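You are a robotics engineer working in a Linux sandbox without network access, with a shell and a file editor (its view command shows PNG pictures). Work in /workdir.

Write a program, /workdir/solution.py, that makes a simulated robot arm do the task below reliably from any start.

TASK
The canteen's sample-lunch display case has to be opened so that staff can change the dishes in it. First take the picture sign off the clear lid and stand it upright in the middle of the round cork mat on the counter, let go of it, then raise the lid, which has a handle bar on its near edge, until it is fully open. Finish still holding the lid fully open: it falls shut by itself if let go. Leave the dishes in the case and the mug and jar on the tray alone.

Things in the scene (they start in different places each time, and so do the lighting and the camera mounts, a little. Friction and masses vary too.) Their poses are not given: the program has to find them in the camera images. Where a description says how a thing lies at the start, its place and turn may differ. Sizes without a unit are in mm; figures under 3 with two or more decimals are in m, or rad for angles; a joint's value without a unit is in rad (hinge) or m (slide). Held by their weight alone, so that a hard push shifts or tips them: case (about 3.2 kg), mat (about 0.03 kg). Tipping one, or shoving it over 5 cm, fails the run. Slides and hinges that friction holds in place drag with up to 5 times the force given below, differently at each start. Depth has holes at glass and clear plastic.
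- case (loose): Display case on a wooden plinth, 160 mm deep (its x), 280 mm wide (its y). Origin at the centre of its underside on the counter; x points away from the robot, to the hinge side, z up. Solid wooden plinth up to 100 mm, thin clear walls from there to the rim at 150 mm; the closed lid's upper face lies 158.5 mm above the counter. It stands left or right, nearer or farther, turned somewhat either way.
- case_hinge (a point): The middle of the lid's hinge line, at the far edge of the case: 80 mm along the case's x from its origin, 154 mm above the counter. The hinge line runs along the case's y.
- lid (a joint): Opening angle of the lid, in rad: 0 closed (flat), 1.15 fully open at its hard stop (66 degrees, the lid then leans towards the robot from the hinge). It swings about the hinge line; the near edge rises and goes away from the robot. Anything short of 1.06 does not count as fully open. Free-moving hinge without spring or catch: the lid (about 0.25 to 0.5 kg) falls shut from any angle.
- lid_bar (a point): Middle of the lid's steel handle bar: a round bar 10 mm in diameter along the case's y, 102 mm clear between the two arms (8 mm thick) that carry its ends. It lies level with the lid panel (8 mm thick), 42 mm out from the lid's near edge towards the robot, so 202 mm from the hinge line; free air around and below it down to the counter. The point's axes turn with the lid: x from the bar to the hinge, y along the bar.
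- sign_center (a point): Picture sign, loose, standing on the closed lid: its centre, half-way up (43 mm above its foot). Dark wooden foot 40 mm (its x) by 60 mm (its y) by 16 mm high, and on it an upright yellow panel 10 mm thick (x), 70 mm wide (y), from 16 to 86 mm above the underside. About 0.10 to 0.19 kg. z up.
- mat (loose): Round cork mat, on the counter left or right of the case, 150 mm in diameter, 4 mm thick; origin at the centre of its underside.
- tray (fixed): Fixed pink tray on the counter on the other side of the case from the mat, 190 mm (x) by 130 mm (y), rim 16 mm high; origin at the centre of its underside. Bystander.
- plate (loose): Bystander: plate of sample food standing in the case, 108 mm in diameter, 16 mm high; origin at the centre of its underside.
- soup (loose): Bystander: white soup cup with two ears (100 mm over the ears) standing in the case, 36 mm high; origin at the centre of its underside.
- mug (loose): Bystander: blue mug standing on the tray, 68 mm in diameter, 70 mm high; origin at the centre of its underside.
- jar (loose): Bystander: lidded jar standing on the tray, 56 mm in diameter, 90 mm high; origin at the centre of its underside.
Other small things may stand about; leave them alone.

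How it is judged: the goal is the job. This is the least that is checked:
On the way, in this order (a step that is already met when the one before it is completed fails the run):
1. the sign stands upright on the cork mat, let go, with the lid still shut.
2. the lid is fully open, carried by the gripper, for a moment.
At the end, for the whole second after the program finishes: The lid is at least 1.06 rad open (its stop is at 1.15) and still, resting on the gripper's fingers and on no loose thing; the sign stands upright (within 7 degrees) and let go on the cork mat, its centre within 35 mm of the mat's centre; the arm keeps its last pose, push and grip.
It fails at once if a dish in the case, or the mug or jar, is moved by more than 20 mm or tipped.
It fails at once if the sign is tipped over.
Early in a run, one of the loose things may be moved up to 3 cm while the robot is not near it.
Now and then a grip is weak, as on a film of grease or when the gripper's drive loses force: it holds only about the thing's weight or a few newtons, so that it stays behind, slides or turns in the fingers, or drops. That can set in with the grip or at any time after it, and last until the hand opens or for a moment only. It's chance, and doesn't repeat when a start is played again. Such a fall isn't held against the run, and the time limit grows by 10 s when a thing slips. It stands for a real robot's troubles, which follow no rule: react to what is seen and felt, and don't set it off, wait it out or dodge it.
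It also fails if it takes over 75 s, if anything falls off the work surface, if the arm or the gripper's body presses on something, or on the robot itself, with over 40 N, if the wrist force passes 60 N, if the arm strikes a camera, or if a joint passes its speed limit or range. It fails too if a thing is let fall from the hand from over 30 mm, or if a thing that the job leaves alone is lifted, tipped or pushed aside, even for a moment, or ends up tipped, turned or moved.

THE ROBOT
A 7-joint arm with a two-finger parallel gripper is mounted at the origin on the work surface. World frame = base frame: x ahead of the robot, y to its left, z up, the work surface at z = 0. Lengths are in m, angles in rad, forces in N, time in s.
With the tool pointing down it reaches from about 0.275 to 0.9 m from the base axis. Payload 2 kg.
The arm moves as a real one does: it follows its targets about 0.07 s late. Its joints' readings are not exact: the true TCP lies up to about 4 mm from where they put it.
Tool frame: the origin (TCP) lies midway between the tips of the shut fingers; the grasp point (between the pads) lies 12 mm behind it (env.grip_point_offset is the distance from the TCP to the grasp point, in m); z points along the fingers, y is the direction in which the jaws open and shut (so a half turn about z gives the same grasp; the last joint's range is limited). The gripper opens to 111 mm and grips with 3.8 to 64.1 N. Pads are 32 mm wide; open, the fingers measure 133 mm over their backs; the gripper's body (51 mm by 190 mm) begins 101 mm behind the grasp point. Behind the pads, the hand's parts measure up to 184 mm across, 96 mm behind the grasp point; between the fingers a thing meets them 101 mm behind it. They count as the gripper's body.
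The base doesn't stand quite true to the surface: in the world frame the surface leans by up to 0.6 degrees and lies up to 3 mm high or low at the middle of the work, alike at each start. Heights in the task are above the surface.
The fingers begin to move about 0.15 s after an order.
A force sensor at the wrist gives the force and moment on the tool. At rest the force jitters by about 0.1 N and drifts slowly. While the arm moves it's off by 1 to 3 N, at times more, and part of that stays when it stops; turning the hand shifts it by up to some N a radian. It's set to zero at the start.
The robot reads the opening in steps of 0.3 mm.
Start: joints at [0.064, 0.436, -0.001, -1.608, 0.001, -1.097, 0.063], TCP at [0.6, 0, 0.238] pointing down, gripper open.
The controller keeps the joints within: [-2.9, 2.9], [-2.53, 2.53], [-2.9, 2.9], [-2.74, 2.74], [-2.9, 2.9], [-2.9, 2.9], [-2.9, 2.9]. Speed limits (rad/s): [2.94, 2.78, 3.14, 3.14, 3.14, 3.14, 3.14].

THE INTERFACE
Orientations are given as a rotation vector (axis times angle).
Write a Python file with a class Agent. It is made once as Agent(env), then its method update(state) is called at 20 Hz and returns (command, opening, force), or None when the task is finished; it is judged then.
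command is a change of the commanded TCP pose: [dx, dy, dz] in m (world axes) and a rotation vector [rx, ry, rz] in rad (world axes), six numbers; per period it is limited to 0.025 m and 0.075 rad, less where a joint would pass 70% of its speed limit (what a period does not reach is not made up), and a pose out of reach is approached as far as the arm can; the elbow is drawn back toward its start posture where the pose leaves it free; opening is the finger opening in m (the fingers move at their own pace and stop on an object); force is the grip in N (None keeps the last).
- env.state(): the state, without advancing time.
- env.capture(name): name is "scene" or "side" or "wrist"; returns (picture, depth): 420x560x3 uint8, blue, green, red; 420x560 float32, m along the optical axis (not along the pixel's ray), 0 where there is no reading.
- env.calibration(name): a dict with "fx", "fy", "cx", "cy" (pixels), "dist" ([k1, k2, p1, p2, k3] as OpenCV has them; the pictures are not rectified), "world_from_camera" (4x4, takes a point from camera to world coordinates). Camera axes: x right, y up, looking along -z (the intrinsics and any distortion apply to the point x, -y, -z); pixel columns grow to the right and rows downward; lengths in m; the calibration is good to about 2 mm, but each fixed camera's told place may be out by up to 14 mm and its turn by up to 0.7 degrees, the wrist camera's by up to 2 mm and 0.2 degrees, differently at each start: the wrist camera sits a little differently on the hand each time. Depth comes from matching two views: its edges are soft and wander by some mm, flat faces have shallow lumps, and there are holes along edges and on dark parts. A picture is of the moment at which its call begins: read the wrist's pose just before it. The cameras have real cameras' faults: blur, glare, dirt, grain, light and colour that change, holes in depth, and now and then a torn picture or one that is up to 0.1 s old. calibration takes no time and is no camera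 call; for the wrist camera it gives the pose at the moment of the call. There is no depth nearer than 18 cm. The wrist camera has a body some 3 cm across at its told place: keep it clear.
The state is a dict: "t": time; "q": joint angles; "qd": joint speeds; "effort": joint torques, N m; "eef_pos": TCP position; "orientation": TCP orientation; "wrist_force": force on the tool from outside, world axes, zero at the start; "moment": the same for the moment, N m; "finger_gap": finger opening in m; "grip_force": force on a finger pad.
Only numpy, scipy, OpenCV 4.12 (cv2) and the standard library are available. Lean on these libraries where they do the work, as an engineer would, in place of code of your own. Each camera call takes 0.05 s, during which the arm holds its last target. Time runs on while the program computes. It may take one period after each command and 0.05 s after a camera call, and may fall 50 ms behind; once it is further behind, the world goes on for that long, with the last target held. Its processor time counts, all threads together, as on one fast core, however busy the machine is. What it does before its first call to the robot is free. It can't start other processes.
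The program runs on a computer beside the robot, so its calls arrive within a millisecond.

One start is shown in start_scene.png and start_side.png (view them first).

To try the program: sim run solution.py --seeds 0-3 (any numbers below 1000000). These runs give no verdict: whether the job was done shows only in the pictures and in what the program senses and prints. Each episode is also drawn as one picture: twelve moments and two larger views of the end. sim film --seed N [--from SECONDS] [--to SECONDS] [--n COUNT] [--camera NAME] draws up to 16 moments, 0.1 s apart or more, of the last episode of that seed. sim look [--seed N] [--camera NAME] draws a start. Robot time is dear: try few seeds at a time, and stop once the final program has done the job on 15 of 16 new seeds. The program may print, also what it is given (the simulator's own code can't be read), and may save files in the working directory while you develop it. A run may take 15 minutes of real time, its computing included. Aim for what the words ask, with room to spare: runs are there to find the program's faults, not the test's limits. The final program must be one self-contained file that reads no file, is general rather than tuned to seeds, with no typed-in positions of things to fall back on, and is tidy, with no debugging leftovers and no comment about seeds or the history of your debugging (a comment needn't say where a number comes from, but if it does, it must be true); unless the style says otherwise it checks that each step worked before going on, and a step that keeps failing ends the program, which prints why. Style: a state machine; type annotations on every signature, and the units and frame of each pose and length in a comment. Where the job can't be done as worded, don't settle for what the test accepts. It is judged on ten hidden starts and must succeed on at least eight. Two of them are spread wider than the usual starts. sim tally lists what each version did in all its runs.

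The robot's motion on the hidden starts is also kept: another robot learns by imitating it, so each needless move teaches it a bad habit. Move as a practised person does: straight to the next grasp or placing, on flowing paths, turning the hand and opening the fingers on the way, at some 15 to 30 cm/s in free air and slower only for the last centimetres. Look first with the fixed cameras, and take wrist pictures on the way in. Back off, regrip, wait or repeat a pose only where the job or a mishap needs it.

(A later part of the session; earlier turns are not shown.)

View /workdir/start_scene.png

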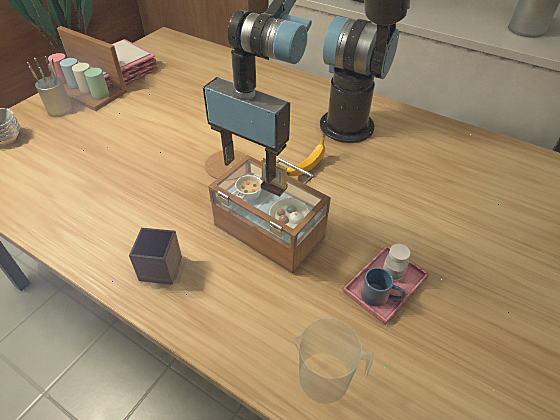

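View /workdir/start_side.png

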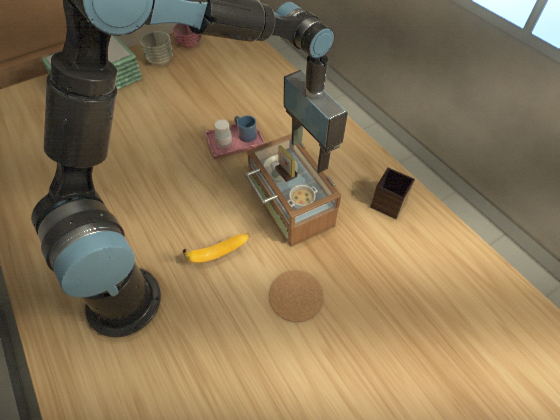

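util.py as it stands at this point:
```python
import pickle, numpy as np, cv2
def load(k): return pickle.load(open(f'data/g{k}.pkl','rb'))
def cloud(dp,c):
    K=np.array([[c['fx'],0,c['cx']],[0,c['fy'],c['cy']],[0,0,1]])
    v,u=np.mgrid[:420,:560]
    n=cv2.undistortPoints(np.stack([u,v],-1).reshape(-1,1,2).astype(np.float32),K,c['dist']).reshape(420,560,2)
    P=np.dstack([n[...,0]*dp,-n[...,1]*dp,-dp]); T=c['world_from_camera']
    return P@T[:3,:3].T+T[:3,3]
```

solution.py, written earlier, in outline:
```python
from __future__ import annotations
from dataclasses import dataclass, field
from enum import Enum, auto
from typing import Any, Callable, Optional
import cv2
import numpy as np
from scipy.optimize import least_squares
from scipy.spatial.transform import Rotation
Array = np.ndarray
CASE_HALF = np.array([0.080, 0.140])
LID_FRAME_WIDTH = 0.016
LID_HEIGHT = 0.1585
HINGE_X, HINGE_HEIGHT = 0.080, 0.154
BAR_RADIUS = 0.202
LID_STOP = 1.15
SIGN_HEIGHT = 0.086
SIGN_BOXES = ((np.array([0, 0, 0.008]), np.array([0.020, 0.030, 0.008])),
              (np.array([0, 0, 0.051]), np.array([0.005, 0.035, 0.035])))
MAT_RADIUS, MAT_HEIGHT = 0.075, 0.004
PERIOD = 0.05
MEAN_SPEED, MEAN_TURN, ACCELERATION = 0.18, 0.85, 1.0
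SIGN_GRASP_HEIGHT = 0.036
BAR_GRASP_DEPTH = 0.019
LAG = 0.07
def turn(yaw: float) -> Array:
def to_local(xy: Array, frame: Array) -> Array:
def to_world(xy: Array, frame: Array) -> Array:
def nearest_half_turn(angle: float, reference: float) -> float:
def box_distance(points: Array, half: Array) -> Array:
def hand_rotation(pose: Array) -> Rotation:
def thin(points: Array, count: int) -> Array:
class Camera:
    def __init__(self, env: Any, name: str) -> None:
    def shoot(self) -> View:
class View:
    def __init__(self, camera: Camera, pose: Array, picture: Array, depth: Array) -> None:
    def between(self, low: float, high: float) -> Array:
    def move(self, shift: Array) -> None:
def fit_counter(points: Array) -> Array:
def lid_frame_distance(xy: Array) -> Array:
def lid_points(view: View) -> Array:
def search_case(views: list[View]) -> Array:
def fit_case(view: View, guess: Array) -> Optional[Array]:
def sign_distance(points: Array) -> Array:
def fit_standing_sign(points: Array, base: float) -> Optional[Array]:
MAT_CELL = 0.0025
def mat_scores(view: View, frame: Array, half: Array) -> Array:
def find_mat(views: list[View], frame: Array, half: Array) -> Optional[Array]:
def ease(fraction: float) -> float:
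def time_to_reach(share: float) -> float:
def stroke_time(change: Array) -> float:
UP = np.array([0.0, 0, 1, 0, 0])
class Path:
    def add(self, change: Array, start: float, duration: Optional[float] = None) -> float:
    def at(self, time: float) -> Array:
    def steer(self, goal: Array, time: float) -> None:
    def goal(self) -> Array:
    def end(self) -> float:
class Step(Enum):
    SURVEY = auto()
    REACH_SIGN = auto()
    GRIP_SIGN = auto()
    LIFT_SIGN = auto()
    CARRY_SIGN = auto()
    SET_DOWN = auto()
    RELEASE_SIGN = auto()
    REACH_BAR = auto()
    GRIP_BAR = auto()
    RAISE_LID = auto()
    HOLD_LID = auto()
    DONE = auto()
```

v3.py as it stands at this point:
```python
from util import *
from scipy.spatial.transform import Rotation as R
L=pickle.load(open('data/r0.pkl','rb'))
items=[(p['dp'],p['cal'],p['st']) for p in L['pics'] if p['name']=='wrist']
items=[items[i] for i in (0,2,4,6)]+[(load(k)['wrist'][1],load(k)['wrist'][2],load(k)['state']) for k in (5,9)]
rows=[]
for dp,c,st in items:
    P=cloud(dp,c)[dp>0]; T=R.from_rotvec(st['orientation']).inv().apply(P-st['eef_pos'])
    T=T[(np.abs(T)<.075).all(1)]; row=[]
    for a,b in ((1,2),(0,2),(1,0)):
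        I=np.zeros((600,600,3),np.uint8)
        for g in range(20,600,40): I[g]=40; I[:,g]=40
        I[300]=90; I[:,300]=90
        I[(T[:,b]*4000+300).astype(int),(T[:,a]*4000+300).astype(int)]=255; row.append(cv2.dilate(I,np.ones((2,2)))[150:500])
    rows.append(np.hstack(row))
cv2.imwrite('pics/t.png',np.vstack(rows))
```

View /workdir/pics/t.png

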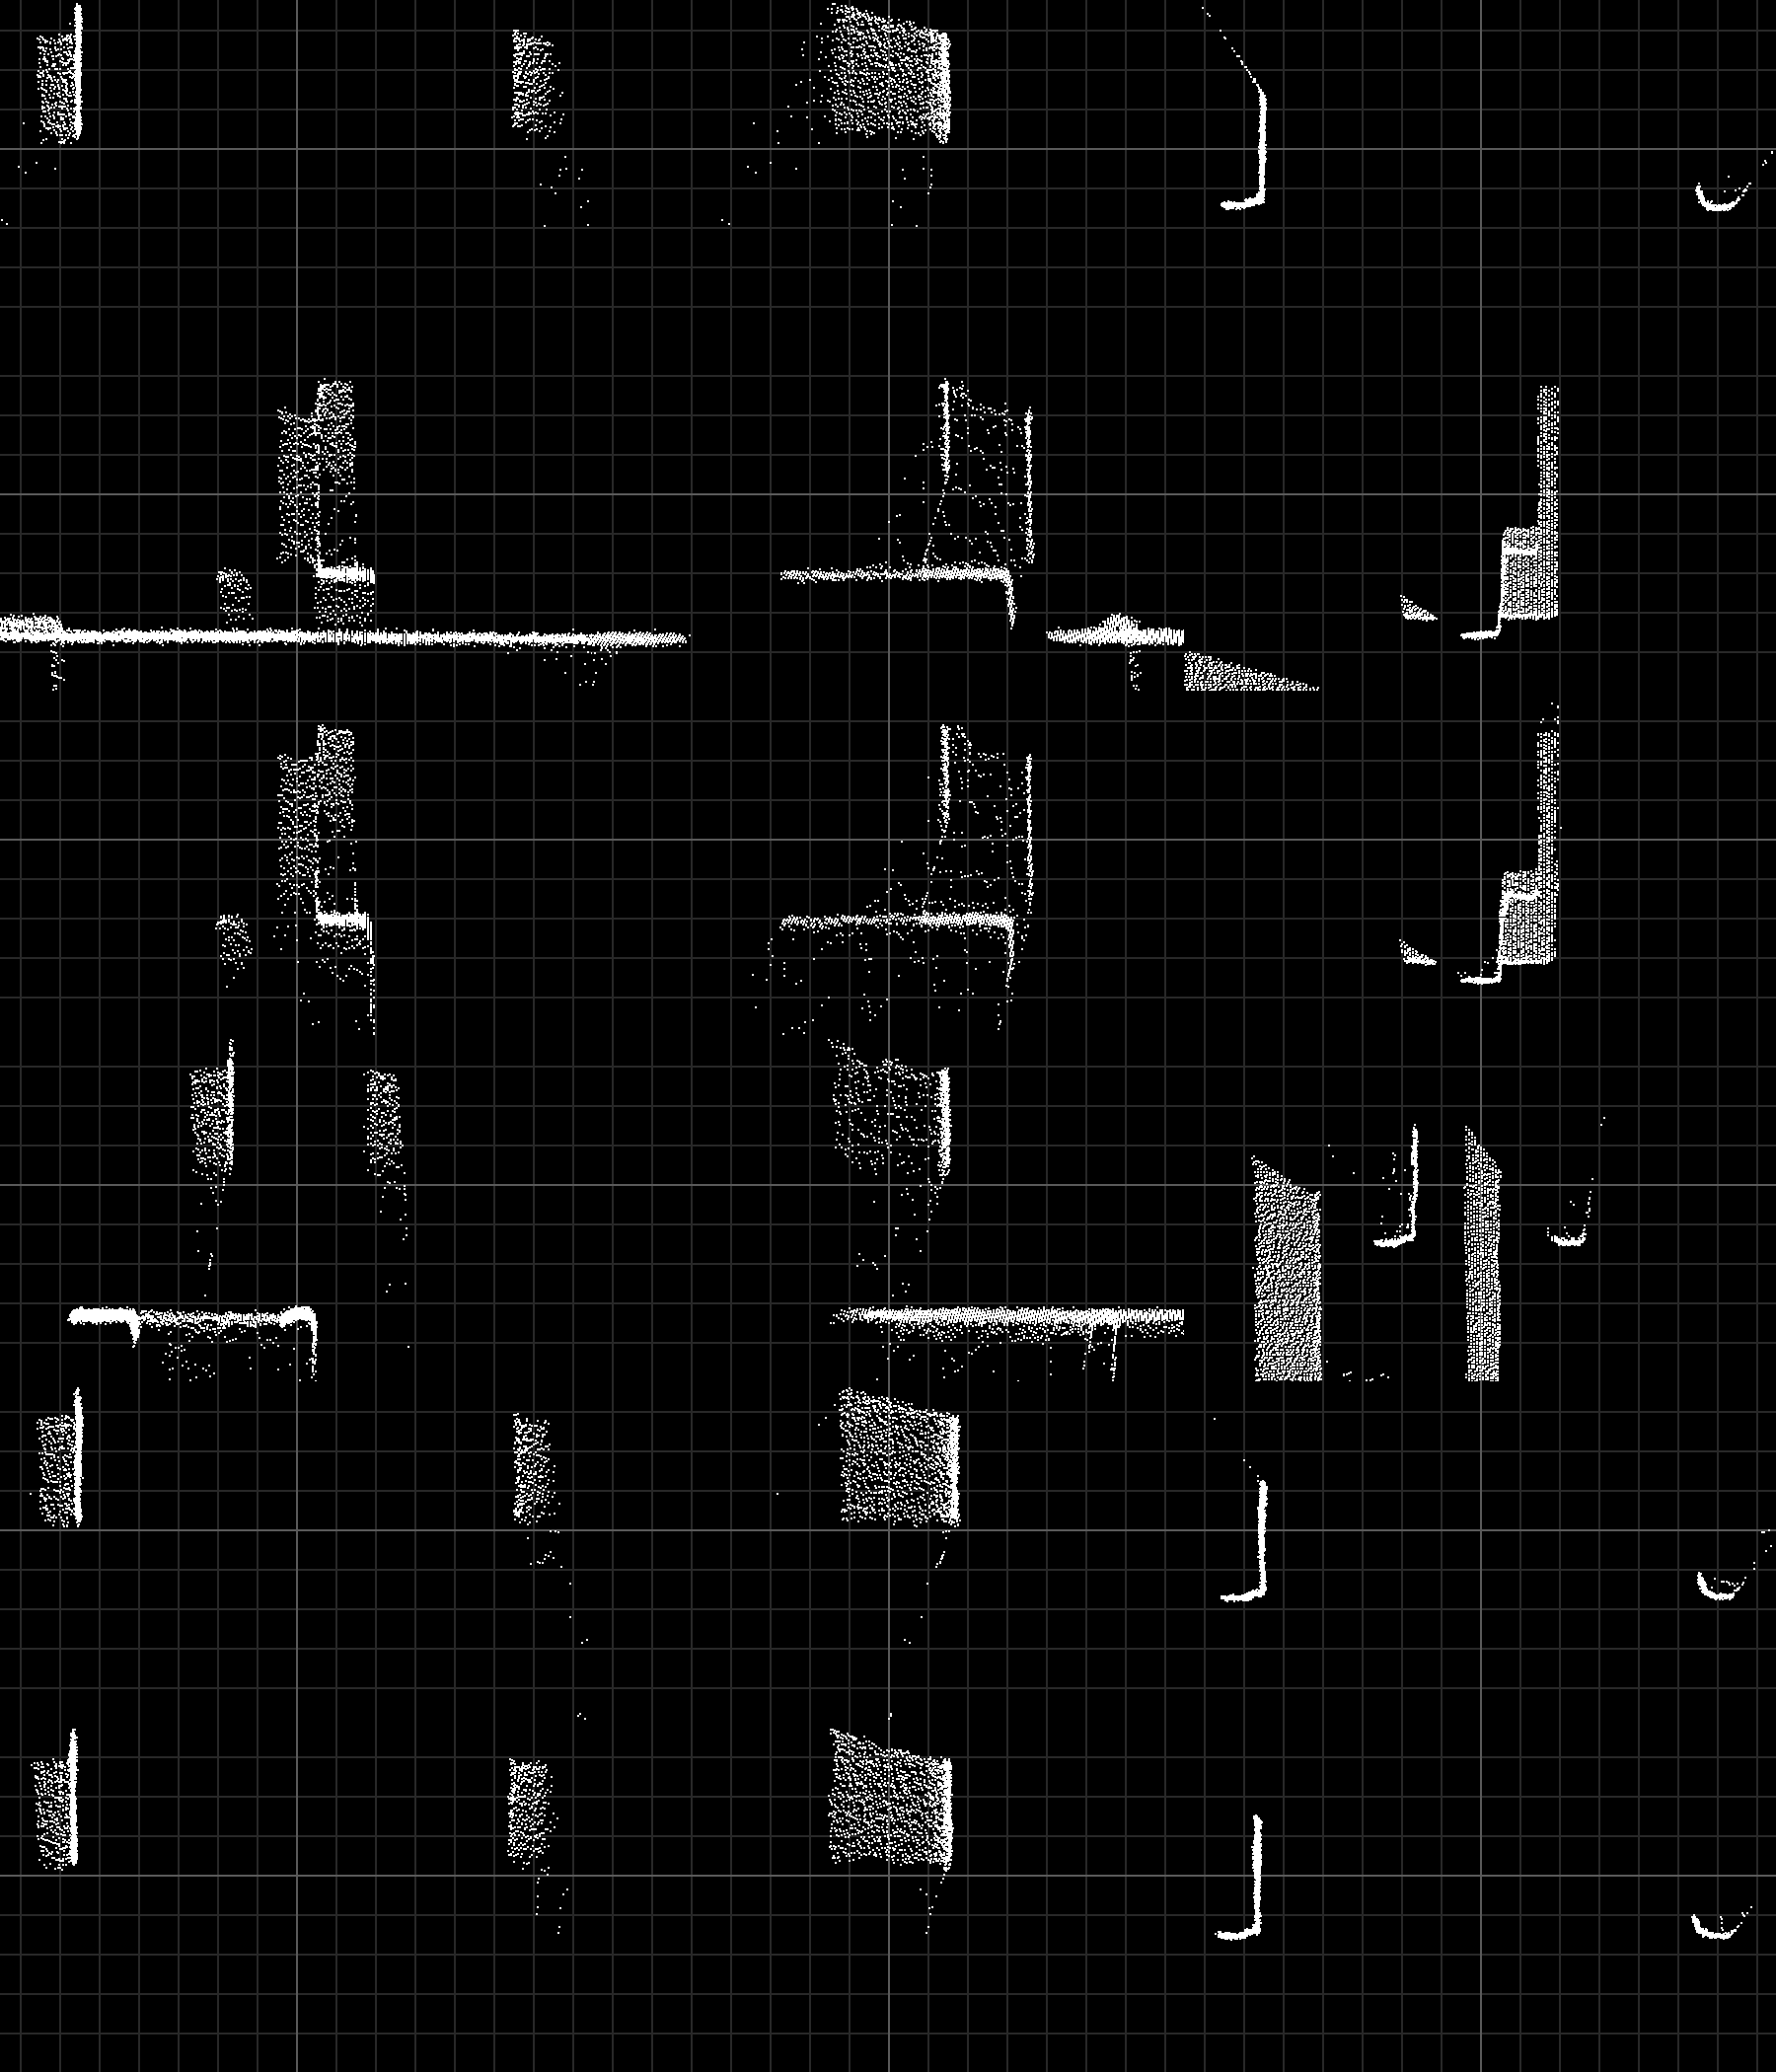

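```bash
cd /workdir; cat > solution.py <<'E'
"""Move the picture sign from the display case to the cork mat, then hold the lid fully open.

Units are m, rad, s and N. Positions are in the world (robot base) frame unless a comment
names another. A "height" is measured from the counter, a "z" from the world origin.
A "flat pose" is (x, y, yaw about world z). A "hand pose" is (x, y, z of the TCP, yaw about
world z, pitch about the jaw axis); at yaw and pitch 0 the hand points down, jaws along world y.
"""
from __future__ import annotations

from collections import Counter
from dataclasses import dataclass, field
from enum import Enum, auto
from typing import Any, Optional

import cv2
import numpy as np
from scipy.optimize import least_squares
from scipy.spatial.transform import Rotation

Array = np.ndarray
cv2.setNumThreads(1)

# The case, in the case frame: origin under its middle, x towards the hinge, z up.
CASE_HALF = np.array([0.080, 0.140])    # m, half sizes along x and y
LID_FRAME_WIDTH = 0.016                 # m, the wooden frame round the clear panel
LID_HEIGHT = 0.1585                     # m, upper face of the shut lid
HINGE_X, HINGE_HEIGHT = 0.080, 0.154    # m
BAR_REACH = 0.202                       # m, from the hinge line to the bar
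BAR_HALF_LENGTH = 0.055                 # m, to the middle of each arm
LID_STOP = 1.15                         # rad

# The sign, in the sign frame: origin under its foot, x along the panel, y across it, z up.
SIGN_HEIGHT, FOOT_HEIGHT = 0.086, 0.016     # m
SIGN_BOXES = (((0, 0, 0.008), (0.030, 0.020, 0.008)),   # m, centre and half sizes of the foot
              ((0, 0, 0.051), (0.035, 0.005, 0.035)))   # m, the same for the panel
SIGN_RADIUS = 0.040                         # m, of a circle round its outline from above

MAT_RADIUS, MAT_HEIGHT = 0.075, 0.004   # m
MAT_CELL = 0.0025                       # m, pixel size of the top view in which the mat is sought

PERIOD = 0.05                           # s
MEAN_SPEED, MEAN_TURN = 0.18, 0.65      # m/s and rad/s, averaged over a stroke
ACCELERATION = 1.0                      # m/s^2
CREEP_SPEED = 0.012                     # m/s, when feeling for a contact
WRIST_TWIST = 2.55                      # rad, most that the hand is turned against the arm
UP = np.array([0.0, 0, 1, 0, 0])        # a unit rise of the hand pose

SIGN_GRASP_HEIGHT = 0.036               # m, TCP above the sign's underside
BAR_GRASP_DEPTH = 0.019                 # m, TCP below the bar's axis
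NARROW_OPENING = 0.034                  # m, clears the panel, or the bar without meeting the lid
SIGN_GRIP, BAR_GRIP = 15.0, 9.0         # N
MAX_TRIES = 4                           # of any one kind of mishap


# ---------------------------------------------------------------- geometry

def turn(yaw: float) -> Array:
    """2x2 matrix of a turn about z."""
    return np.array([[np.cos(yaw), -np.sin(yaw)], [np.sin(yaw), np.cos(yaw)]])


def to_local(xy: Array, frame: Array) -> Array:
    """World xy expressed in a flat pose's frame."""
    return (xy - frame[:2]) @ turn(frame[2])


def to_world(xy: Array, frame: Array) -> Array:
    """World xy of points given in a flat pose's frame."""
    return xy @ turn(frame[2]).T + frame[:2]


def nearest_half_turn(angle: float, reference: float) -> float:
    """The angle plus as many half turns as bring it nearest to the reference."""
    return reference + (angle - reference + np.pi / 2) % np.pi - np.pi / 2


def box_distance(points: Array, half: Array) -> Array:
    """Signed distance (m) to a rectangle or box centred on the origin; negative inside."""
    excess = np.abs(points) - half
    return np.linalg.norm(np.maximum(excess, 0), axis=-1) + np.minimum(excess.max(-1), 0)


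def hand_rotation(pose: Array) -> Rotation:
    """World-from-tool rotation of a hand pose."""
    return Rotation.from_euler("ZXY", [pose[3], np.pi, pose[4]])


def thin(points: Array, count: int) -> Array:
    """An even sample of at most count points."""
    return points[::len(points) // count + 1]


def within(points: Array, xy: Array, radius: float) -> Array:
    """The points that lie, seen from above, within radius (m) of xy."""
    return points[np.linalg.norm(points[:, :2] - xy[:2], axis=1) < radius]


# ---------------------------------------------------------------- cameras

class Camera:
    """One of the robot's cameras, with OpenCV's axes: x right, y down, z ahead."""

    def __init__(self, env: Any, name: str) -> None:
        self.env, self.name = env, name
        told = env.calibration(name)
        self.matrix = np.array([[told["fx"], 0, told["cx"]], [0, told["fy"], told["cy"]], [0, 0, 1]])
        self.distortion = np.asarray(told["dist"], float)
        pixels = np.dstack(np.meshgrid(np.arange(560.0), np.arange(420.0)))
        slopes = cv2.undistortPoints(pixels.reshape(-1, 1, 2), self.matrix, self.distortion)
        self.rays = np.dstack([slopes.reshape(pixels.shape), np.ones(pixels.shape[:2])]).astype(np.float32)
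        self.shift = np.zeros(2)    # m, world xy: correction to the camera's told place

    def shoot(self) -> View:
        state = self.env.state()
        pose = np.asarray(self.env.calibration(self.name)["world_from_camera"]) @ np.diag([1, -1, -1, 1])
        pose[:2, 3] += self.shift
        return View(self, pose, state, *self.env.capture(self.name))


class View:
    """One picture, levelled on the counter that it shows."""

    def __init__(self, camera: Camera, pose: Array, state: dict, picture: Array, depth: Array) -> None:
        self.camera, self.state, self.picture = camera, state, picture
        self.pose = pose    # 4x4, world from camera
        cloud = cv2.transform(camera.rays * depth[..., None], pose[:3])
        seen = depth > 0
        self.counter = fit_counter(cloud[::6, ::6][seen[::6, ::6]])
        cloud[..., 2] -= cv2.transform(cloud, np.insert(self.counter, 2, 0)[None])
        self.height = np.where(seen, cloud[..., 2], np.float32(np.nan))     # m, for each pixel
        window = np.ones((3, 3), np.uint8)
        jump = cv2.dilate(depth, window) - cv2.erode(np.where(seen, depth, np.float32(np.inf)), window)
        # m, world x, y and height of all that stands on the counter, less the smeared edges
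        self.points = cloud[(jump < 0.025 * depth) & (self.height > 0.009) & (self.height < 0.33)]

    def move(self, shift: Array) -> None:
        """Correct the place of this view and of its camera by a world xy shift (m)."""
        self.camera.shift += shift
        self.pose[:2, 3] += shift
        self.points[:, :2] += shift
        self.counter[2] -= self.counter[:2] @ shift

    def in_tool_frame(self, points: Array) -> Array:
        world = np.c_[points[:, :2], points[:, 2] + points[:, :2] @ self.counter[:2] + self.counter[2]]
        return (world - self.state["eef_pos"]) @ Rotation.from_rotvec(self.state["orientation"]).as_matrix()

    def between(self, low: float, high: float) -> Array:
        """The points between two heights (m), without those on the fingers."""
        points = self.points[(self.points[:, 2] > low) & (self.points[:, 2] < high)]
        x, y, z = self.in_tool_frame(points).T
        beside_jaw = np.abs(y) - self.state["finger_gap"] / 2
        return points[~((np.abs(x) < 0.026) & (beside_jaw > -0.007) & (beside_jaw < 0.022) & (z < 0.005))]


def fit_counter(points: Array) -> Array:
    """The counter as the plane z = a x + b y + c in the world frame: returns (a, b, c)."""
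    points = points[(np.abs(points[:, 2]) < 0.035) & (np.linalg.norm(points, axis=1) < 1.0)].astype(float)
    plane, keep = np.zeros(3), np.ones(len(points), bool)
    if len(points) < 50:
        return plane
    design = np.c_[points[:, :2], np.ones(len(points))]
    for _ in range(5):
        plane = np.linalg.lstsq(design[keep], points[keep, 2], rcond=None)[0]
        error = np.abs(points[:, 2] - design @ plane)
        keep = error <= 3 * np.median(error)
    return plane


# ---------------------------------------------------------------- finding the case

def lid_distance(xy: Array) -> Array:
    """Signed distance (m) from case-frame points to the midline of the lid's frame or handle."""
    frame = box_distance(xy, CASE_HALF - LID_FRAME_WIDTH / 2)
    handle = box_distance(xy - [HINGE_X, 0], np.array([BAR_REACH, BAR_HALF_LENGTH]))
    return np.where((xy[..., 0] < -CASE_HALF[0]) & (np.abs(handle) < np.abs(frame)), handle, frame)


def search_case(views: list[View]) -> Array:
    """Rough flat pose of the case: where the lid's outline best matches the points at its height."""
    cell, corner = 0.01, np.array([0.2, -0.6])  # m, a grid over the reach ahead of the robot
    xy = np.vstack([view.between(LID_HEIGHT - 0.009, LID_HEIGHT + 0.009) for view in views])[:, :2]
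    counts = np.histogram2d(*((xy - corner) / cell).T, bins=(np.arange(81), np.arange(121)))[0]
    offsets = np.dstack(np.mgrid[-17:18, -17:18]) * cell
    yaws = np.radians(np.arange(-80, 81, 5))
    outlines = [np.exp(-(lid_distance(offsets @ turn(yaw)) / 0.012) ** 2) for yaw in yaws]
    scores = np.array([cv2.filter2D(np.minimum(counts, 6), -1, outline, borderType=cv2.BORDER_CONSTANT)
                       for outline in outlines])
    best, *index = np.unravel_index(scores.argmax(), scores.shape)
    return np.r_[corner + (np.array(index) + 0.5) * cell, yaws[best]]


def fit_case(view: View, guess: Array) -> Optional[Array]:
    """Flat pose of the case near a guess, or None if the view does not show its lid shut."""
    points = view.between(LID_HEIGHT - 0.009, LID_HEIGHT + 0.009)
    if len(points) < 80:
        return None
    xy, pose = thin(points[np.abs(points[:, 2] - np.median(points[:, 2])) < 0.003, :2], 1000), guess
    for gate in (0.045, 0.012):     # m
        near = xy[np.abs(lid_distance(to_local(xy, pose))) < gate]
        if len(near) < 80:
            return None
        pose = least_squares(lambda trial: lid_distance(to_local(near, trial)), pose, loss="soft_l1",
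                             f_scale=0.006, x_scale=[1, 1, 8], ftol=1e-4, max_nfev=12).x
    clear_of_corners = np.abs(to_local(near, pose)) < CASE_HALF - 1.5 * LID_FRAME_WIDTH
    return pose if clear_of_corners.sum(0).min() >= 15 else None


# ---------------------------------------------------------------- finding the sign

def sign_distance(points: Array) -> Array:
    """Signed distance (m) from sign-frame points to the sign's surface."""
    return np.minimum(*(box_distance(points - centre, np.array(half)) for centre, half in SIGN_BOXES))


def fit_standing_sign(points: Array, base: float) -> Optional[Array]:
    """Flat pose of the sign among the points, if it stands upright at the height base (m)."""
    points = points - [0, 0, base]
    panel = points[(points[:, 2] > 0.025) & (points[:, 2] < SIGN_HEIGHT + 0.008)]
    if len(panel) < 30:
        return None
    sample = thin(panel, 300)[:, :2]
    close = np.linalg.norm(sample[:, None] - sample, axis=-1) < SIGN_RADIUS
    panel = within(panel, sample[close[close.sum(1).argmax()]].mean(0), 0.055)
    dx, dy, x, y = cv2.fitLine(panel[:, :2].astype(np.float32), cv2.DIST_HUBER, 0.004, 1e-4, 1e-3).ravel()
    guess = np.array([x, y, np.arctan2(dy, dx)], float)
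    near = thin(within(points[points[:, 2] > 0.008], guess, 0.06), 700)
    fit = least_squares(lambda trial: sign_distance(np.c_[to_local(near[:, :2], trial), near[:, 2]]), guess,
                        loss="cauchy", f_scale=0.002, x_scale=[1, 1, 30], ftol=1e-4, max_nfev=20)
    on_top = (np.abs(fit.fun) < 0.005) & (near[:, 2] > SIGN_HEIGHT - 0.012)
    return fit.x if on_top.sum() >= 10 and np.median(np.abs(fit.fun)) < 0.004 else None


def measure_hang(view: View) -> Optional[float]:
    """How far (m) the held sign's underside lies beyond the TCP, from the top of its foot."""
    x, y, z = view.in_tool_frame(view.points).T
    foot = (np.abs(x) < 0.027) & (np.abs(y) > 0.007) & (np.abs(y) < 0.021) & (z > 0.005) & (z < 0.075)
    return float(np.percentile(z[foot], 40)) + FOOT_HEIGHT if foot.sum() >= 40 else None


# ---------------------------------------------------------------- finding the mat

def mat_scores(view: View, frame: Array, half: Array) -> Array:
    """How well (up to 1) the mat's rim matches round each cell of a top view of the counter.

    The top view reaches half (m) to either side of the flat pose frame. The mat is darker,
    redder and higher than the counter, so all three change radially all round its rim.
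    """
    size = tuple(int(cells) + 1 for cells in np.round(2 * half / MAT_CELL))
    flat = np.c_[turn(frame[2]) * MAT_CELL, to_world(-half, frame)]
    z = view.counter[:2] @ flat + [0, 0, view.counter[2] + MAT_HEIGHT]
    camera_from_cell = (np.linalg.inv(view.pose) @ np.vstack([flat, z, [0, 0, 1]]))[:3]
    maps = cv2.initUndistortRectifyMap(view.camera.matrix, view.camera.distortion,
                                       np.linalg.inv(camera_from_cell), np.eye(3), size, cv2.CV_32FC1)
    _, green, red = cv2.split(np.log(cv2.remap(view.picture, *maps, cv2.INTER_LINEAR) + np.float32(8)))
    height = cv2.remap(view.height, *maps, cv2.INTER_NEAREST, borderValue=np.nan)
    low = (np.abs(height) < 0.014).astype(np.float32)
    usable = cv2.erode(cv2.dilate(low, np.ones((3, 3))), np.ones((7, 7))) > 0
    if not usable.any():
        return np.zeros_like(height)
    height = cv2.blur(np.nan_to_num(height) * low, (3, 3)) / (cv2.blur(low, (3, 3)) + 1e-6)
    edges = np.zeros((2, *height.shape), np.float32)
    for weight, layer in ((0.45, green), (0.25, green - red), (0.3, -height)):
        layer = cv2.GaussianBlur(layer, (0, 0), 1.2)
        slope = np.array([cv2.Sobel(layer, -1, 1, 0), cv2.Sobel(layer, -1, 0, 1)])
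        strength = np.hypot(*slope)
        edges += weight * usable * slope / np.hypot(strength, 1.5 * np.median(strength[usable]) + 1e-9)
    offsets = np.mgrid[-34:35, -34:35][::-1] * MAT_CELL
    radius = np.hypot(*offsets) + 1e-9
    rim = np.exp(-((radius - MAT_RADIUS) / 0.003) ** 2)
    return sum(cv2.filter2D(edge, -1, rim / rim.sum() * offset / radius, borderType=cv2.BORDER_CONSTANT)
               for edge, offset in zip(edges, offsets))


def find_mat(views: list[View], frame: Array, half: Array) -> Optional[Array]:
    """World xy of the mat's centre within half (m) of a flat pose, or None if it is not seen."""
    scores = cv2.GaussianBlur(sum(mat_scores(view, frame, half) for view in views), (0, 0), 0.7)
    _, best, _, cell = cv2.minMaxLoc(scores)
    return to_world(np.array(cell) * MAT_CELL - half, frame) if best > 0.3 else None


# ---------------------------------------------------------------- paths

def ease(fraction: float) -> float:
    """The share of a stroke that is done after a fraction of its time."""
    return 0.5 - 0.5 * np.cos(np.pi * np.clip(fraction, 0, 1))


def unease(share: float) -> float:
    """The fraction of its time after which a share of a stroke is done."""
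    return np.arccos(1 - 2 * np.clip(share, 0, 1)) / np.pi


def stroke_time(change: Array) -> float:
    """How long (s) a change of the hand pose takes."""
    length, angle = np.linalg.norm(change[:3]), np.linalg.norm(change[3:])
    return max(length / MEAN_SPEED, np.pi * np.sqrt(length / (2 * ACCELERATION)),
               angle / MEAN_TURN, np.sqrt(angle), PERIOD)


@dataclass
class Path:
    """A hand pose over time: smooth strokes added to an origin, rounding corners where they overlap."""

    origin: Array
    strokes: list[tuple[float, float, Array]] = field(default_factory=list)     # start, duration, change

    def add(self, change: Array, start: float, duration: float) -> None:
        self.strokes.append((start, duration, change))

    def at(self, time: float) -> Array:
        return self.origin + sum(change * ease((time - start) / duration)
                                 for start, duration, change in self.strokes)

    def steer(self, goal: Array, time: float) -> None:
        """Blend in a correction of the goal, beginning at the given time."""
        change = goal - self.goal
        self.add(change, time, max(stroke_time(change), 0.35))

    @property
    def goal(self) -> Array:
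        return self.at(np.inf)

    @property
    def end(self) -> float:
        return max((start + duration for start, duration, _ in self.strokes), default=0.0)


# ---------------------------------------------------------------- the job

class Step(Enum):
    """The states of the job; each is run by the Agent method of the same name."""

    SURVEY = auto()
    REACH_SIGN = auto()
    GRIP_SIGN = auto()
    CARRY_SIGN = auto()
    SET_DOWN = auto()
    RELEASE_SIGN = auto()
    REACH_BAR = auto()
    GRIP_BAR = auto()
    RAISE_LID = auto()
    HOLD_LID = auto()
    PUT_BACK = auto()
    FIND_SIGN = auto()
    DONE = auto()


class Agent:
    """The state machine. A state's method returns the next state, or None to stay for a period."""

    def __init__(self, env: Any) -> None:
        self.cameras = {name: Camera(env, name) for name in ("scene", "side", "wrist")}
        self.state = env.state()
        self.commanded = np.r_[self.state["eef_pos"], 0, 0]     # hand pose
        self.opening, self.grip = self.state["finger_gap"], SIGN_GRIP   # m, N
        self.mishaps: Counter[str] = Counter()
        self.enter(Step.SURVEY)

        self.counter = np.zeros(3)      # plane, see fit_counter
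        self.case = np.zeros(3)         # flat pose
        self.sign = np.zeros(3)         # flat pose
        self.mat = np.zeros(2)          # world xy
        self.sign_base = LID_HEIGHT     # m, height of what the sign stands, or is to be stood, on
        self.sign_placed = False
        self.hang = SIGN_GRASP_HEIGHT   # m, the held sign's underside below the TCP
        self.sign_yaw = self.bar_yaw = 0.0      # rad, the hand's yaw at the two grasps
        self.bar_zero = np.zeros(3)     # N, world axes: wrist force just before the bar is gripped
        self.arc_angle, self.arc_radius = 0.0, BAR_REACH    # rad, m: the grip's place about the hinge

    def enter(self, step: Step) -> None:
        self.step, self.fresh = step, True
        self.clock = 0.0                        # s, in this state
        self.path = Path(self.commanded.copy())
        self.looks: list[float] = []            # s, on the clock: pictures still to be taken
        self.misses = 0                         # pictures in a row that did not show what was sought
        self.force_zero = self.state["wrist_force"]     # N, world axes

    def update(self, state: dict) -> Optional[tuple[Array, float, float]]:
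        self.clock += min(state["t"] - self.state["t"], 2 * PERIOD)
        self.state = state
        while self.step is not Step.DONE:
            following = getattr(self, self.step.name.lower())()
            if following is None:
                self.fresh = False
                return self.command(), self.opening, self.grip
            self.enter(following)
        return None

    def command(self) -> Array:
        """The change of the commanded TCP pose that follows the path."""
        # The target is held during a picture, so the two steps round it share the lost period.
        ahead = 1.5 * PERIOD if self.looks and self.clock + PERIOD >= self.looks[0] else PERIOD
        change = self.path.at(self.clock + ahead) - self.commanded
        change /= max(1.0, np.linalg.norm(change[:3]) / 0.024, np.linalg.norm(change[3:]) / 0.072)
        rotation = hand_rotation(self.commanded + change) * hand_rotation(self.commanded).inv()
        self.commanded = self.commanded + change
        return np.r_[change[:3], rotation.as_rotvec()]

    # ------------------------------------------------------------ helpers

    def retry(self, reason: str, step: Step) -> Step:
        """Report a mishap and go on with step, unless the same mishap keeps happening."""
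        self.mishaps[reason] += 1
        if self.mishaps[reason] >= MAX_TRIES:
            print(f"Giving up after {MAX_TRIES} tries: {reason}.")
            return Step.DONE
        print(f"{self.state['t']:.1f} s: {reason}; trying again.")
        return step

    def counter_z(self, xy: Array) -> float:
        return self.counter[:2] @ xy[:2] + self.counter[2]

    def hand_pose(self, xy: Array, height: float, yaw: float) -> Array:
        return np.r_[xy[:2], self.counter_z(xy) + height, yaw, 0]

    def hand_height(self) -> float:
        return self.state["eef_pos"][2] - self.counter_z(self.state["eef_pos"])

    def push_from_below(self) -> float:
        """Upward force (N) on the hand since the last zeroing."""
        return self.state["wrist_force"][2] - self.force_zero[2]

    def holding(self) -> bool:
        """Whether the fingers are shut on something as thick as the panel or the bar."""
        return 0.005 < self.state["finger_gap"] < 0.015

    def gripped(self) -> bool:
        """Whether the closing fingers have come to rest."""
        return self.state["grip_force"] > 0.7 * self.grip and self.holding() or self.clock > 0.9

    def arrived(self) -> bool:
        return not self.looks and self.clock + PERIOD >= self.path.end

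    def look_due(self) -> bool:
        due = bool(self.looks) and self.clock >= self.looks[0]
        if due:
            self.looks.pop(0)
        return due

    def look_again(self) -> bool:
        """After a picture that did not serve, order another, unless that was the second."""
        self.misses += 1
        if self.misses < 2:
            self.looks.insert(0, self.clock)
        return self.misses < 2

    def plan_hop(self, goal: Array, cruise: float, leave: float, arrive: float, sink_time: float) -> float:
        """Plan one arch up, across and down to a hand pose; returns when (s) the hand is over it.

        The TCP rises to the height cruise, sets off once above the height leave, and has sunk to the
        height arrive when it comes over the goal (all m). It takes sink_time (s) or more to sink.
        """
        start, floor = self.commanded, self.counter_z(goal)
        rise = UP * max(floor + cruise - start[2], 1e-6)
        across = (goal - start) * (1 - UP)
        sink = goal - start - rise - across
        sink_time = max(sink_time, stroke_time(sink))
        depart = stroke_time(rise) * unease((floor + leave - start[2]) / rise[2])
        over = max(depart + stroke_time(across), stroke_time(rise))
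        early = sink_time * unease((start[2] + rise[2] - floor - arrive) / -sink[2])
        self.path.add(rise, 0.0, stroke_time(rise))
        self.path.add(across, depart, over - depart)
        self.path.add(sink, max(over - early, 0.0), sink_time)
        return max(over, early)

    def choose_yaws(self) -> None:
        """Pick the hand's yaws at the sign and the bar that need the least turning within its range."""
        options = []
        for bar_yaw in self.case[2] + np.array([-np.pi / 2, np.pi / 2]):
            sign_yaw = nearest_half_turn(self.sign[2], (self.commanded[3] + bar_yaw) / 2)
            twist = max(abs(yaw - np.arctan2(place[1], place[0]))
                        for yaw, place in ((sign_yaw, self.sign), (bar_yaw, self.mat), (bar_yaw, self.case)))
            turning = abs(sign_yaw - self.commanded[3]) + abs(bar_yaw - sign_yaw)
            options.append((max(twist, WRIST_TWIST), turning, sign_yaw, bar_yaw))
        *_, self.sign_yaw, self.bar_yaw = min(options)

    def sign_grasp(self) -> Array:
        """Hand pose that grips the standing sign's panel."""
        yaw = nearest_half_turn(self.sign[2], self.sign_yaw)
        return self.hand_pose(self.sign, self.sign_base + SIGN_GRASP_HEIGHT, yaw)

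    def over_mat(self) -> Array:
        """Hand pose that holds the sign 4 mm over the middle of the mat, turned ready for the bar."""
        return self.hand_pose(self.mat, MAT_HEIGHT + self.hang + 0.004, self.bar_yaw)

    def bar_grasp(self, angle: float = 0.0, radius: float = BAR_REACH) -> Array:
        """Hand pose that grips the bar from above at a lid angle and a distance from the hinge."""
        xy = to_world(np.array([HINGE_X - radius * np.cos(angle), 0]), self.case)
        yaw = nearest_half_turn(self.case[2] + np.pi / 2, self.bar_yaw)
        return self.hand_pose(xy, HINGE_HEIGHT + radius * np.sin(angle) - BAR_GRASP_DEPTH, yaw)

    def lid_angle(self, tcp: Array) -> float:
        """The lid's angle with the TCP at a place; taken from the case's x, along which the bar can't slip."""
        return np.arccos(np.clip((HINGE_X - to_local(tcp[:2], self.case)[0]) / BAR_REACH, -1, 1))

    def yield_to_bar(self) -> tuple[float, float]:
        """Let the arc's radius give way to the bar; returns its push (N) outward and against opening."""
        force = self.state["wrist_force"] - self.bar_zero
        along, up = (force[:2] @ turn(self.case[2]))[0], force[2]
        cos, sin = np.cos(self.arc_angle), np.sin(self.arc_angle)
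        outward = up * sin - along * cos
        self.arc_radius += 0.001 * PERIOD * (outward - np.clip(outward, -1, 1))    # 1 mm/s per N over 1 N
        self.path.origin = self.bar_grasp(self.arc_angle, self.arc_radius)
        return outward, -(along * sin + up * cos)

    # ------------------------------------------------------------ states

    def survey(self) -> Optional[Step]:
        """Find the case, the sign and the mat, and align the fixed cameras with the wrist camera."""
        views = [camera.shoot() for camera in self.cameras.values()]
        rough = search_case(views)
        fits = [fit_case(view, rough) for view in views]
        found = [fit for fit in fits if fit is not None]
        if not found:
            return self.retry("the case is not seen", Step.SURVEY)
        self.case = np.mean(found, axis=0) if fits[-1] is None else fits[-1]
        self.counter = views[-1].counter
        for view, fit in zip(views[:-1], fits):
            if fit is not None:
                view.move(self.case[:2] - fit[:2])
        points = np.vstack([thin(within(view.between(LID_HEIGHT + 0.008, 0.255), self.case, 0.17), 1000)
                            for view in views])
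        sign = fit_standing_sign(points, LID_HEIGHT)
        mat = find_mat(views, self.case, np.array([0.35, 0.6]))
        if sign is None or mat is None:
            return self.retry("the sign or the mat is not seen", Step.SURVEY)
        self.sign, self.mat = sign, mat
        self.choose_yaws()
        return Step.REACH_SIGN

    def reach_sign(self) -> Optional[Step]:
        """Arch over to the sign and straddle its panel, correcting by a wrist picture on the way down."""
        top = self.sign_base + SIGN_HEIGHT
        if self.fresh:
            self.looks = [self.plan_hop(self.sign_grasp(), top + 0.04, top + 0.015, top + 0.028, 0.9)]
        if self.clock > 0.3:
            self.opening = 0.06 if self.looks else NARROW_OPENING
        if self.look_due():
            points = self.cameras["wrist"].shoot().between(self.sign_base + 0.008, top + 0.01)
            sign = fit_standing_sign(within(points, self.sign, 0.09), self.sign_base)
            if sign is None:
                return None if self.look_again() else self.retry("the sign is not where it was", Step.FIND_SIGN)
            self.sign = sign
            error = self.sign_grasp() - self.path.goal
            if np.linalg.norm(error[:2]) > 0.015 or abs(error[3]) > 0.35:
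                return self.retry("the sign has moved", Step.REACH_SIGN)
            self.path.steer(self.sign_grasp(), self.clock)
        if self.push_from_below() > 8:
            return self.retry("a finger met something at the sign", Step.REACH_SIGN)
        return Step.GRIP_SIGN if self.arrived() else None

    def grip_sign(self) -> Optional[Step]:
        """Shut the fingers; meanwhile see whether the mat is still in its place."""
        self.opening, self.grip = 0.0, SIGN_GRIP
        if self.fresh:
            self.looks = [PERIOD / 2]
        if self.look_due():
            views = [self.cameras[name].shoot() for name in ("scene", "side")]
            mat = find_mat(views, np.r_[self.mat, 0], np.array([0.13, 0.13]))
            self.mat = self.mat if mat is None else mat
        if not self.gripped():
            return None
        self.hang = SIGN_GRASP_HEIGHT
        return Step.CARRY_SIGN if self.holding() else self.retry("the grip missed the sign", Step.FIND_SIGN)

    def carry_sign(self) -> Optional[Step]:
        """Arch over to the mat, checking with the wrist camera that the sign stays put in the fingers."""
        if self.fresh:
            lifted = self.sign_base + self.hang
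            over = self.plan_hop(self.over_mat(), lifted + 0.035, lifted + 0.026, min(lifted, 0.15), 1.25)
            self.looks = [0.33, over]
        if not self.holding():
            return self.retry("the sign slipped out of the fingers", Step.FIND_SIGN)
        if self.look_due():
            view = self.cameras["wrist"].shoot()
            hang = measure_hang(view) or self.hang
            print('hang', hang)
            if self.looks and hang > self.hang + 0.005:
                self.hang = hang
                return self.retry("the sign slides in the fingers", Step.PUT_BACK)
            if not self.looks:
                mat = find_mat([view], np.r_[self.mat, 0], np.array([0.13, 0.13]))
                print('mat', mat, self.mat)
                self.mat, self.hang = self.mat if mat is None else mat, hang
                self.path.steer(self.over_mat(), self.clock)
        if self.looks:
            self.force_zero = self.state["wrist_force"]
        if self.arrived() or self.push_from_below() > 8:
            self.sign_base, self.sign_placed = MAT_HEIGHT, True
            return Step.SET_DOWN
        return None

    def put_back(self) -> Optional[Step]:
        """Lower the sliding sign to where it stood, to grip it anew."""
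        if self.fresh:
            sink = UP * min(self.sign_base + self.hang + 0.004 - self.hand_height(), 0.0)
            self.path.origin[2] = self.state["eef_pos"][2]
            self.path.add(sink, 0.0, stroke_time(sink))
        return Step.SET_DOWN if self.arrived() or self.push_from_below() > 5 else None

    def set_down(self) -> Optional[Step]:
        """Creep down until the sign's foot is felt to touch."""
        if not self.holding():
            return self.retry("the sign slipped out of the fingers", Step.FIND_SIGN)
        if self.push_from_below() > 3.5 or self.hand_height() < self.sign_base + self.hang - 0.004:
            return Step.RELEASE_SIGN
        self.path.origin = self.commanded - UP * CREEP_SPEED * PERIOD
        return None

    def release_sign(self) -> Optional[Step]:
        """Stop pressing and open the fingers; meanwhile see whether the case is still in its place."""
        self.opening = NARROW_OPENING
        if self.fresh:
            self.path.origin[2] = self.state["eef_pos"][2]
            self.looks = [PERIOD / 2]
        if self.look_due():
            case = fit_case(self.cameras["side"].shoot(), self.case)
            if case is not None and np.linalg.norm(case[:2] - self.case[:2]) > 0.004:
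                self.case = case
        if self.state["finger_gap"] < 0.02:
            return None
        self.sign = np.r_[self.commanded[:2], self.commanded[3]]
        return Step.REACH_BAR if self.sign_placed else Step.REACH_SIGN

    def find_sign(self) -> Optional[Step]:
        return Step.DONE if self.clock > 1.5 else None

    def reach_bar(self) -> Optional[Step]:
        """Arch over to the bar; wrist pictures check the sign on the way up and the case on the way down."""
        self.opening = NARROW_OPENING
        if self.fresh:
            from_mat = self.hand_height() < SIGN_HEIGHT
            leave = MAT_HEIGHT + SIGN_HEIGHT + 0.025 if from_mat else LID_HEIGHT + 0.015
            over = self.plan_hop(self.bar_grasp(), LID_HEIGHT + 0.04, leave, LID_HEIGHT + 0.028, 0.8)
            self.looks = [0.45, over] if from_mat else [over]
        if self.look_due():
            view = self.cameras["wrist"].shoot()
            if self.looks:
                sign = fit_standing_sign(within(view.between(0.012, 0.1), self.mat, 0.1), MAT_HEIGHT)
                print('placed', sign)
                if sign is None or np.linalg.norm(sign[:2] - self.mat) > 0.02:
                    return None if self.look_again() else self.retry("the sign is not on the mat", Step.FIND_SIGN)
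                self.misses = 0
            else:
                case = fit_case(view, self.case)
                print('case', case, self.case)
                if case is None:
                    return None if self.look_again() else self.retry("the shut lid is not seen", Step.REACH_BAR)
                self.case = case
                if np.linalg.norm((self.bar_grasp() - self.path.goal)[:2]) > 0.012:
                    return self.retry("the case has moved", Step.REACH_BAR)
                self.path.steer(self.bar_grasp(), self.clock)
        if self.looks:
            self.force_zero = self.state["wrist_force"]
        if self.push_from_below() > 8:
            return self.retry("a finger met something at the bar", Step.REACH_BAR)
        return Step.GRIP_BAR if self.arrived() else None

    def grip_bar(self) -> Optional[Step]:
        """Shut the fingers, letting the bar centre the hand."""
        self.opening, self.grip = 0.0, BAR_GRIP
        if self.state["finger_gap"] > NARROW_OPENING - 0.004 or self.fresh:
            self.bar_zero, self.arc_angle, self.arc_radius = self.state["wrist_force"], 0.0, BAR_REACH
        self.yield_to_bar()
        if not self.gripped():
            return None
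        return Step.RAISE_LID if self.holding() else self.retry("the grip missed the bar", Step.REACH_BAR)

    def raise_lid(self) -> Optional[Step]:
        """Follow the bar's arc, slowing to a creep before the lid's stop, until the stop is felt."""
        if not self.holding():
            return self.retry("the bar slipped out of the fingers", Step.REACH_BAR)
        outward, resistance = self.yield_to_bar()
        angle = self.lid_angle(self.state["eef_pos"])
        print(f"{self.state['t']:.2f} a {angle:.3f} {self.arc_angle:.3f} r {self.arc_radius*1000:.1f} out {outward:.1f} res {resistance:.1f}")
        if angle > LID_STOP + 0.02 or angle > LID_STOP - 0.04 and resistance > 4:
            return Step.HOLD_LID
        if resistance > 12:
            print(f"Giving up: the lid is blocked at {angle:.2f} rad.")
            return Step.DONE
        to_go = max(LID_STOP - 0.035 - self.lid_angle(self.commanded), 0.0)
        rate = min(2.0 * (self.clock + PERIOD), 0.9, 1.5 * np.sqrt(to_go), 6 * to_go)      # rad/s
        rate *= np.interp(abs(outward), [4, 9], [1, 0.1])
        self.arc_angle += max(rate, CREEP_SPEED / BAR_REACH) * PERIOD
        self.path.origin = self.bar_grasp(self.arc_angle, self.arc_radius)
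        return None

    def hold_lid(self) -> Optional[Step]:
        """Take the pressure off the stop and come to rest with the lid in hand."""
        if not self.holding():
            return self.retry("the bar slipped out of the fingers", Step.REACH_BAR)
        if self.fresh:
            self.arc_angle -= self.lid_angle(self.commanded) - self.lid_angle(self.state["eef_pos"]) + 0.005
        outward, resistance = self.yield_to_bar()
        print(f"{self.state['t']:.2f} H {self.lid_angle(self.state['eef_pos']):.3f} out {outward:.1f} res {resistance:.1f}")
        if self.clock < 0.5:
            return None
        print(f"Done: the sign is on the mat and the lid is held at {self.lid_angle(self.state['eef_pos']):.2f} rad.")
        return Step.DONE
E
cat > off.py <<'E'
import pickle,sys,numpy as np,time
import solution as S
from util import load
np.set_printoptions(precision=4,suppress=True)
class Env:
    def __init__(s,d): s.d=d
    def state(s): return s.d['state']
    def calibration(s,n): return s.d[n][2]
    def capture(s,n): return s.d[n][:2]
if __name__=='__main__':
  for k in range(12):
    a=S.Agent(Env(load(k))); t=time.process_time(); r=a.survey(); print(k,r,round(time.process_time()-t,2),a.case,a.sign,a.mat,round(a.sign_yaw,2),round(a.bar_yaw,2))
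  L=pickle.load(open('data/r0.pkl','rb')); a=S.Agent(Env(load(0))); a.survey()
  for p in L['pics'][3:]:
    e=Env({'state':p['st'],'wrist':(p['im'],p['dp'],p['cal'])}); c=S.Camera(e,'wrist'); t=time.process_time(); v=c.shoot(); t1=time.process_time()
    f=S.fit_case(v,a.case); t2=time.process_time()
    print(p['step'],S.measure_hang(v),f, None if f is None else S.to_world(np.array([-.122,0]),f),round(t1-t,3),round(t2-t1,3))
E
python3 off.py
```

```text
0 Step.REACH_SIGN 0.53 [0.6    0.1037 0.3354] [0.5978 0.1288 0.0676] [ 0.6452 -0.193 ] 0.07 -1.24
1 Step.REACH_SIGN 0.49 [0.5936 0.0031 0.3401] [ 0.629  -0.0334  1.3395] [ 0.5606 -0.3984] 1.34 1.91
2 Step.REACH_SIGN 0.53 [0.6079 0.0615 0.1175] [0.5935 0.1154 0.1013] [ 0.5728 -0.2598] 0.1 -1.45
3 Step.REACH_SIGN 0.47 [0.5775 0.0262 0.1733] [ 0.576   0.1099 -0.142 ] [ 0.5718 -0.2895] -0.14 -1.4
4 Step.REACH_SIGN 0.47 [ 0.604   0.052  -0.1014] [0.585  0.1366 1.4996] [ 0.5278 -0.277 ] 1.5 1.47
5 Step.REACH_SIGN 0.46 [0.5735 0.1594 0.1755] [ 0.5442  0.2247 -1.1114] [0.3511 0.3968] -1.11 -1.4
6 Step.REACH_SIGN 0.47 [ 0.5579 -0.0446  0.1631] [ 0.5406 -0.0172  0.3821] [0.4188 0.2771] 0.38 1.73
7 Step.REACH_SIGN 0.48 [0.5482 0.1159 0.2062] [0.5086 0.1365 1.1162] [0.4642 0.4074] 1.12 1.78
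8 Step.REACH_SIGN 0.47 [ 0.5403 -0.0425  0.1436] [0.5115 0.0113 1.5156] [0.4202 0.3165] 1.52 1.71
9 Step.REACH_SIGN 0.49 [0.5489 0.1285 0.5088] [ 0.4909  0.1809 -0.6065] [0.3877 0.3507] -0.61 -1.06
10 Step.REACH_SIGN 0.48 [ 0.5631 -0.1197 -0.3386] [ 0.5407 -0.1891 -0.3331] [0.572  0.2217] -0.33 1.23
11 Step.REACH_SIGN 0.48 [ 0.5909 -0.0565 -0.6426] [ 0.6211 -0.0534 -1.0847] [0.6411 0.3026] -1.08 0.93
REACH_SIGN None [0.599  0.1036 0.3349] [0.4838 0.0636] 0.008 0.012
CARRY_SIGN 0.03621009533514429 [0.5996 0.1028 0.3349] [0.4843 0.0627] 0.008 0.012
CARRY_SIGN 0.03623687663717915 [0.5995 0.103  0.3322] [0.4842 0.0632] 0.009 0.011
CARRY_SIGN 0.03619224735821945 None None 0.009 0.0
REACH_BAR None None None 0.009 0.0
REACH_BAR None [0.5994 0.1028 0.3406] [0.4844 0.0621] 0.008 0.011
```

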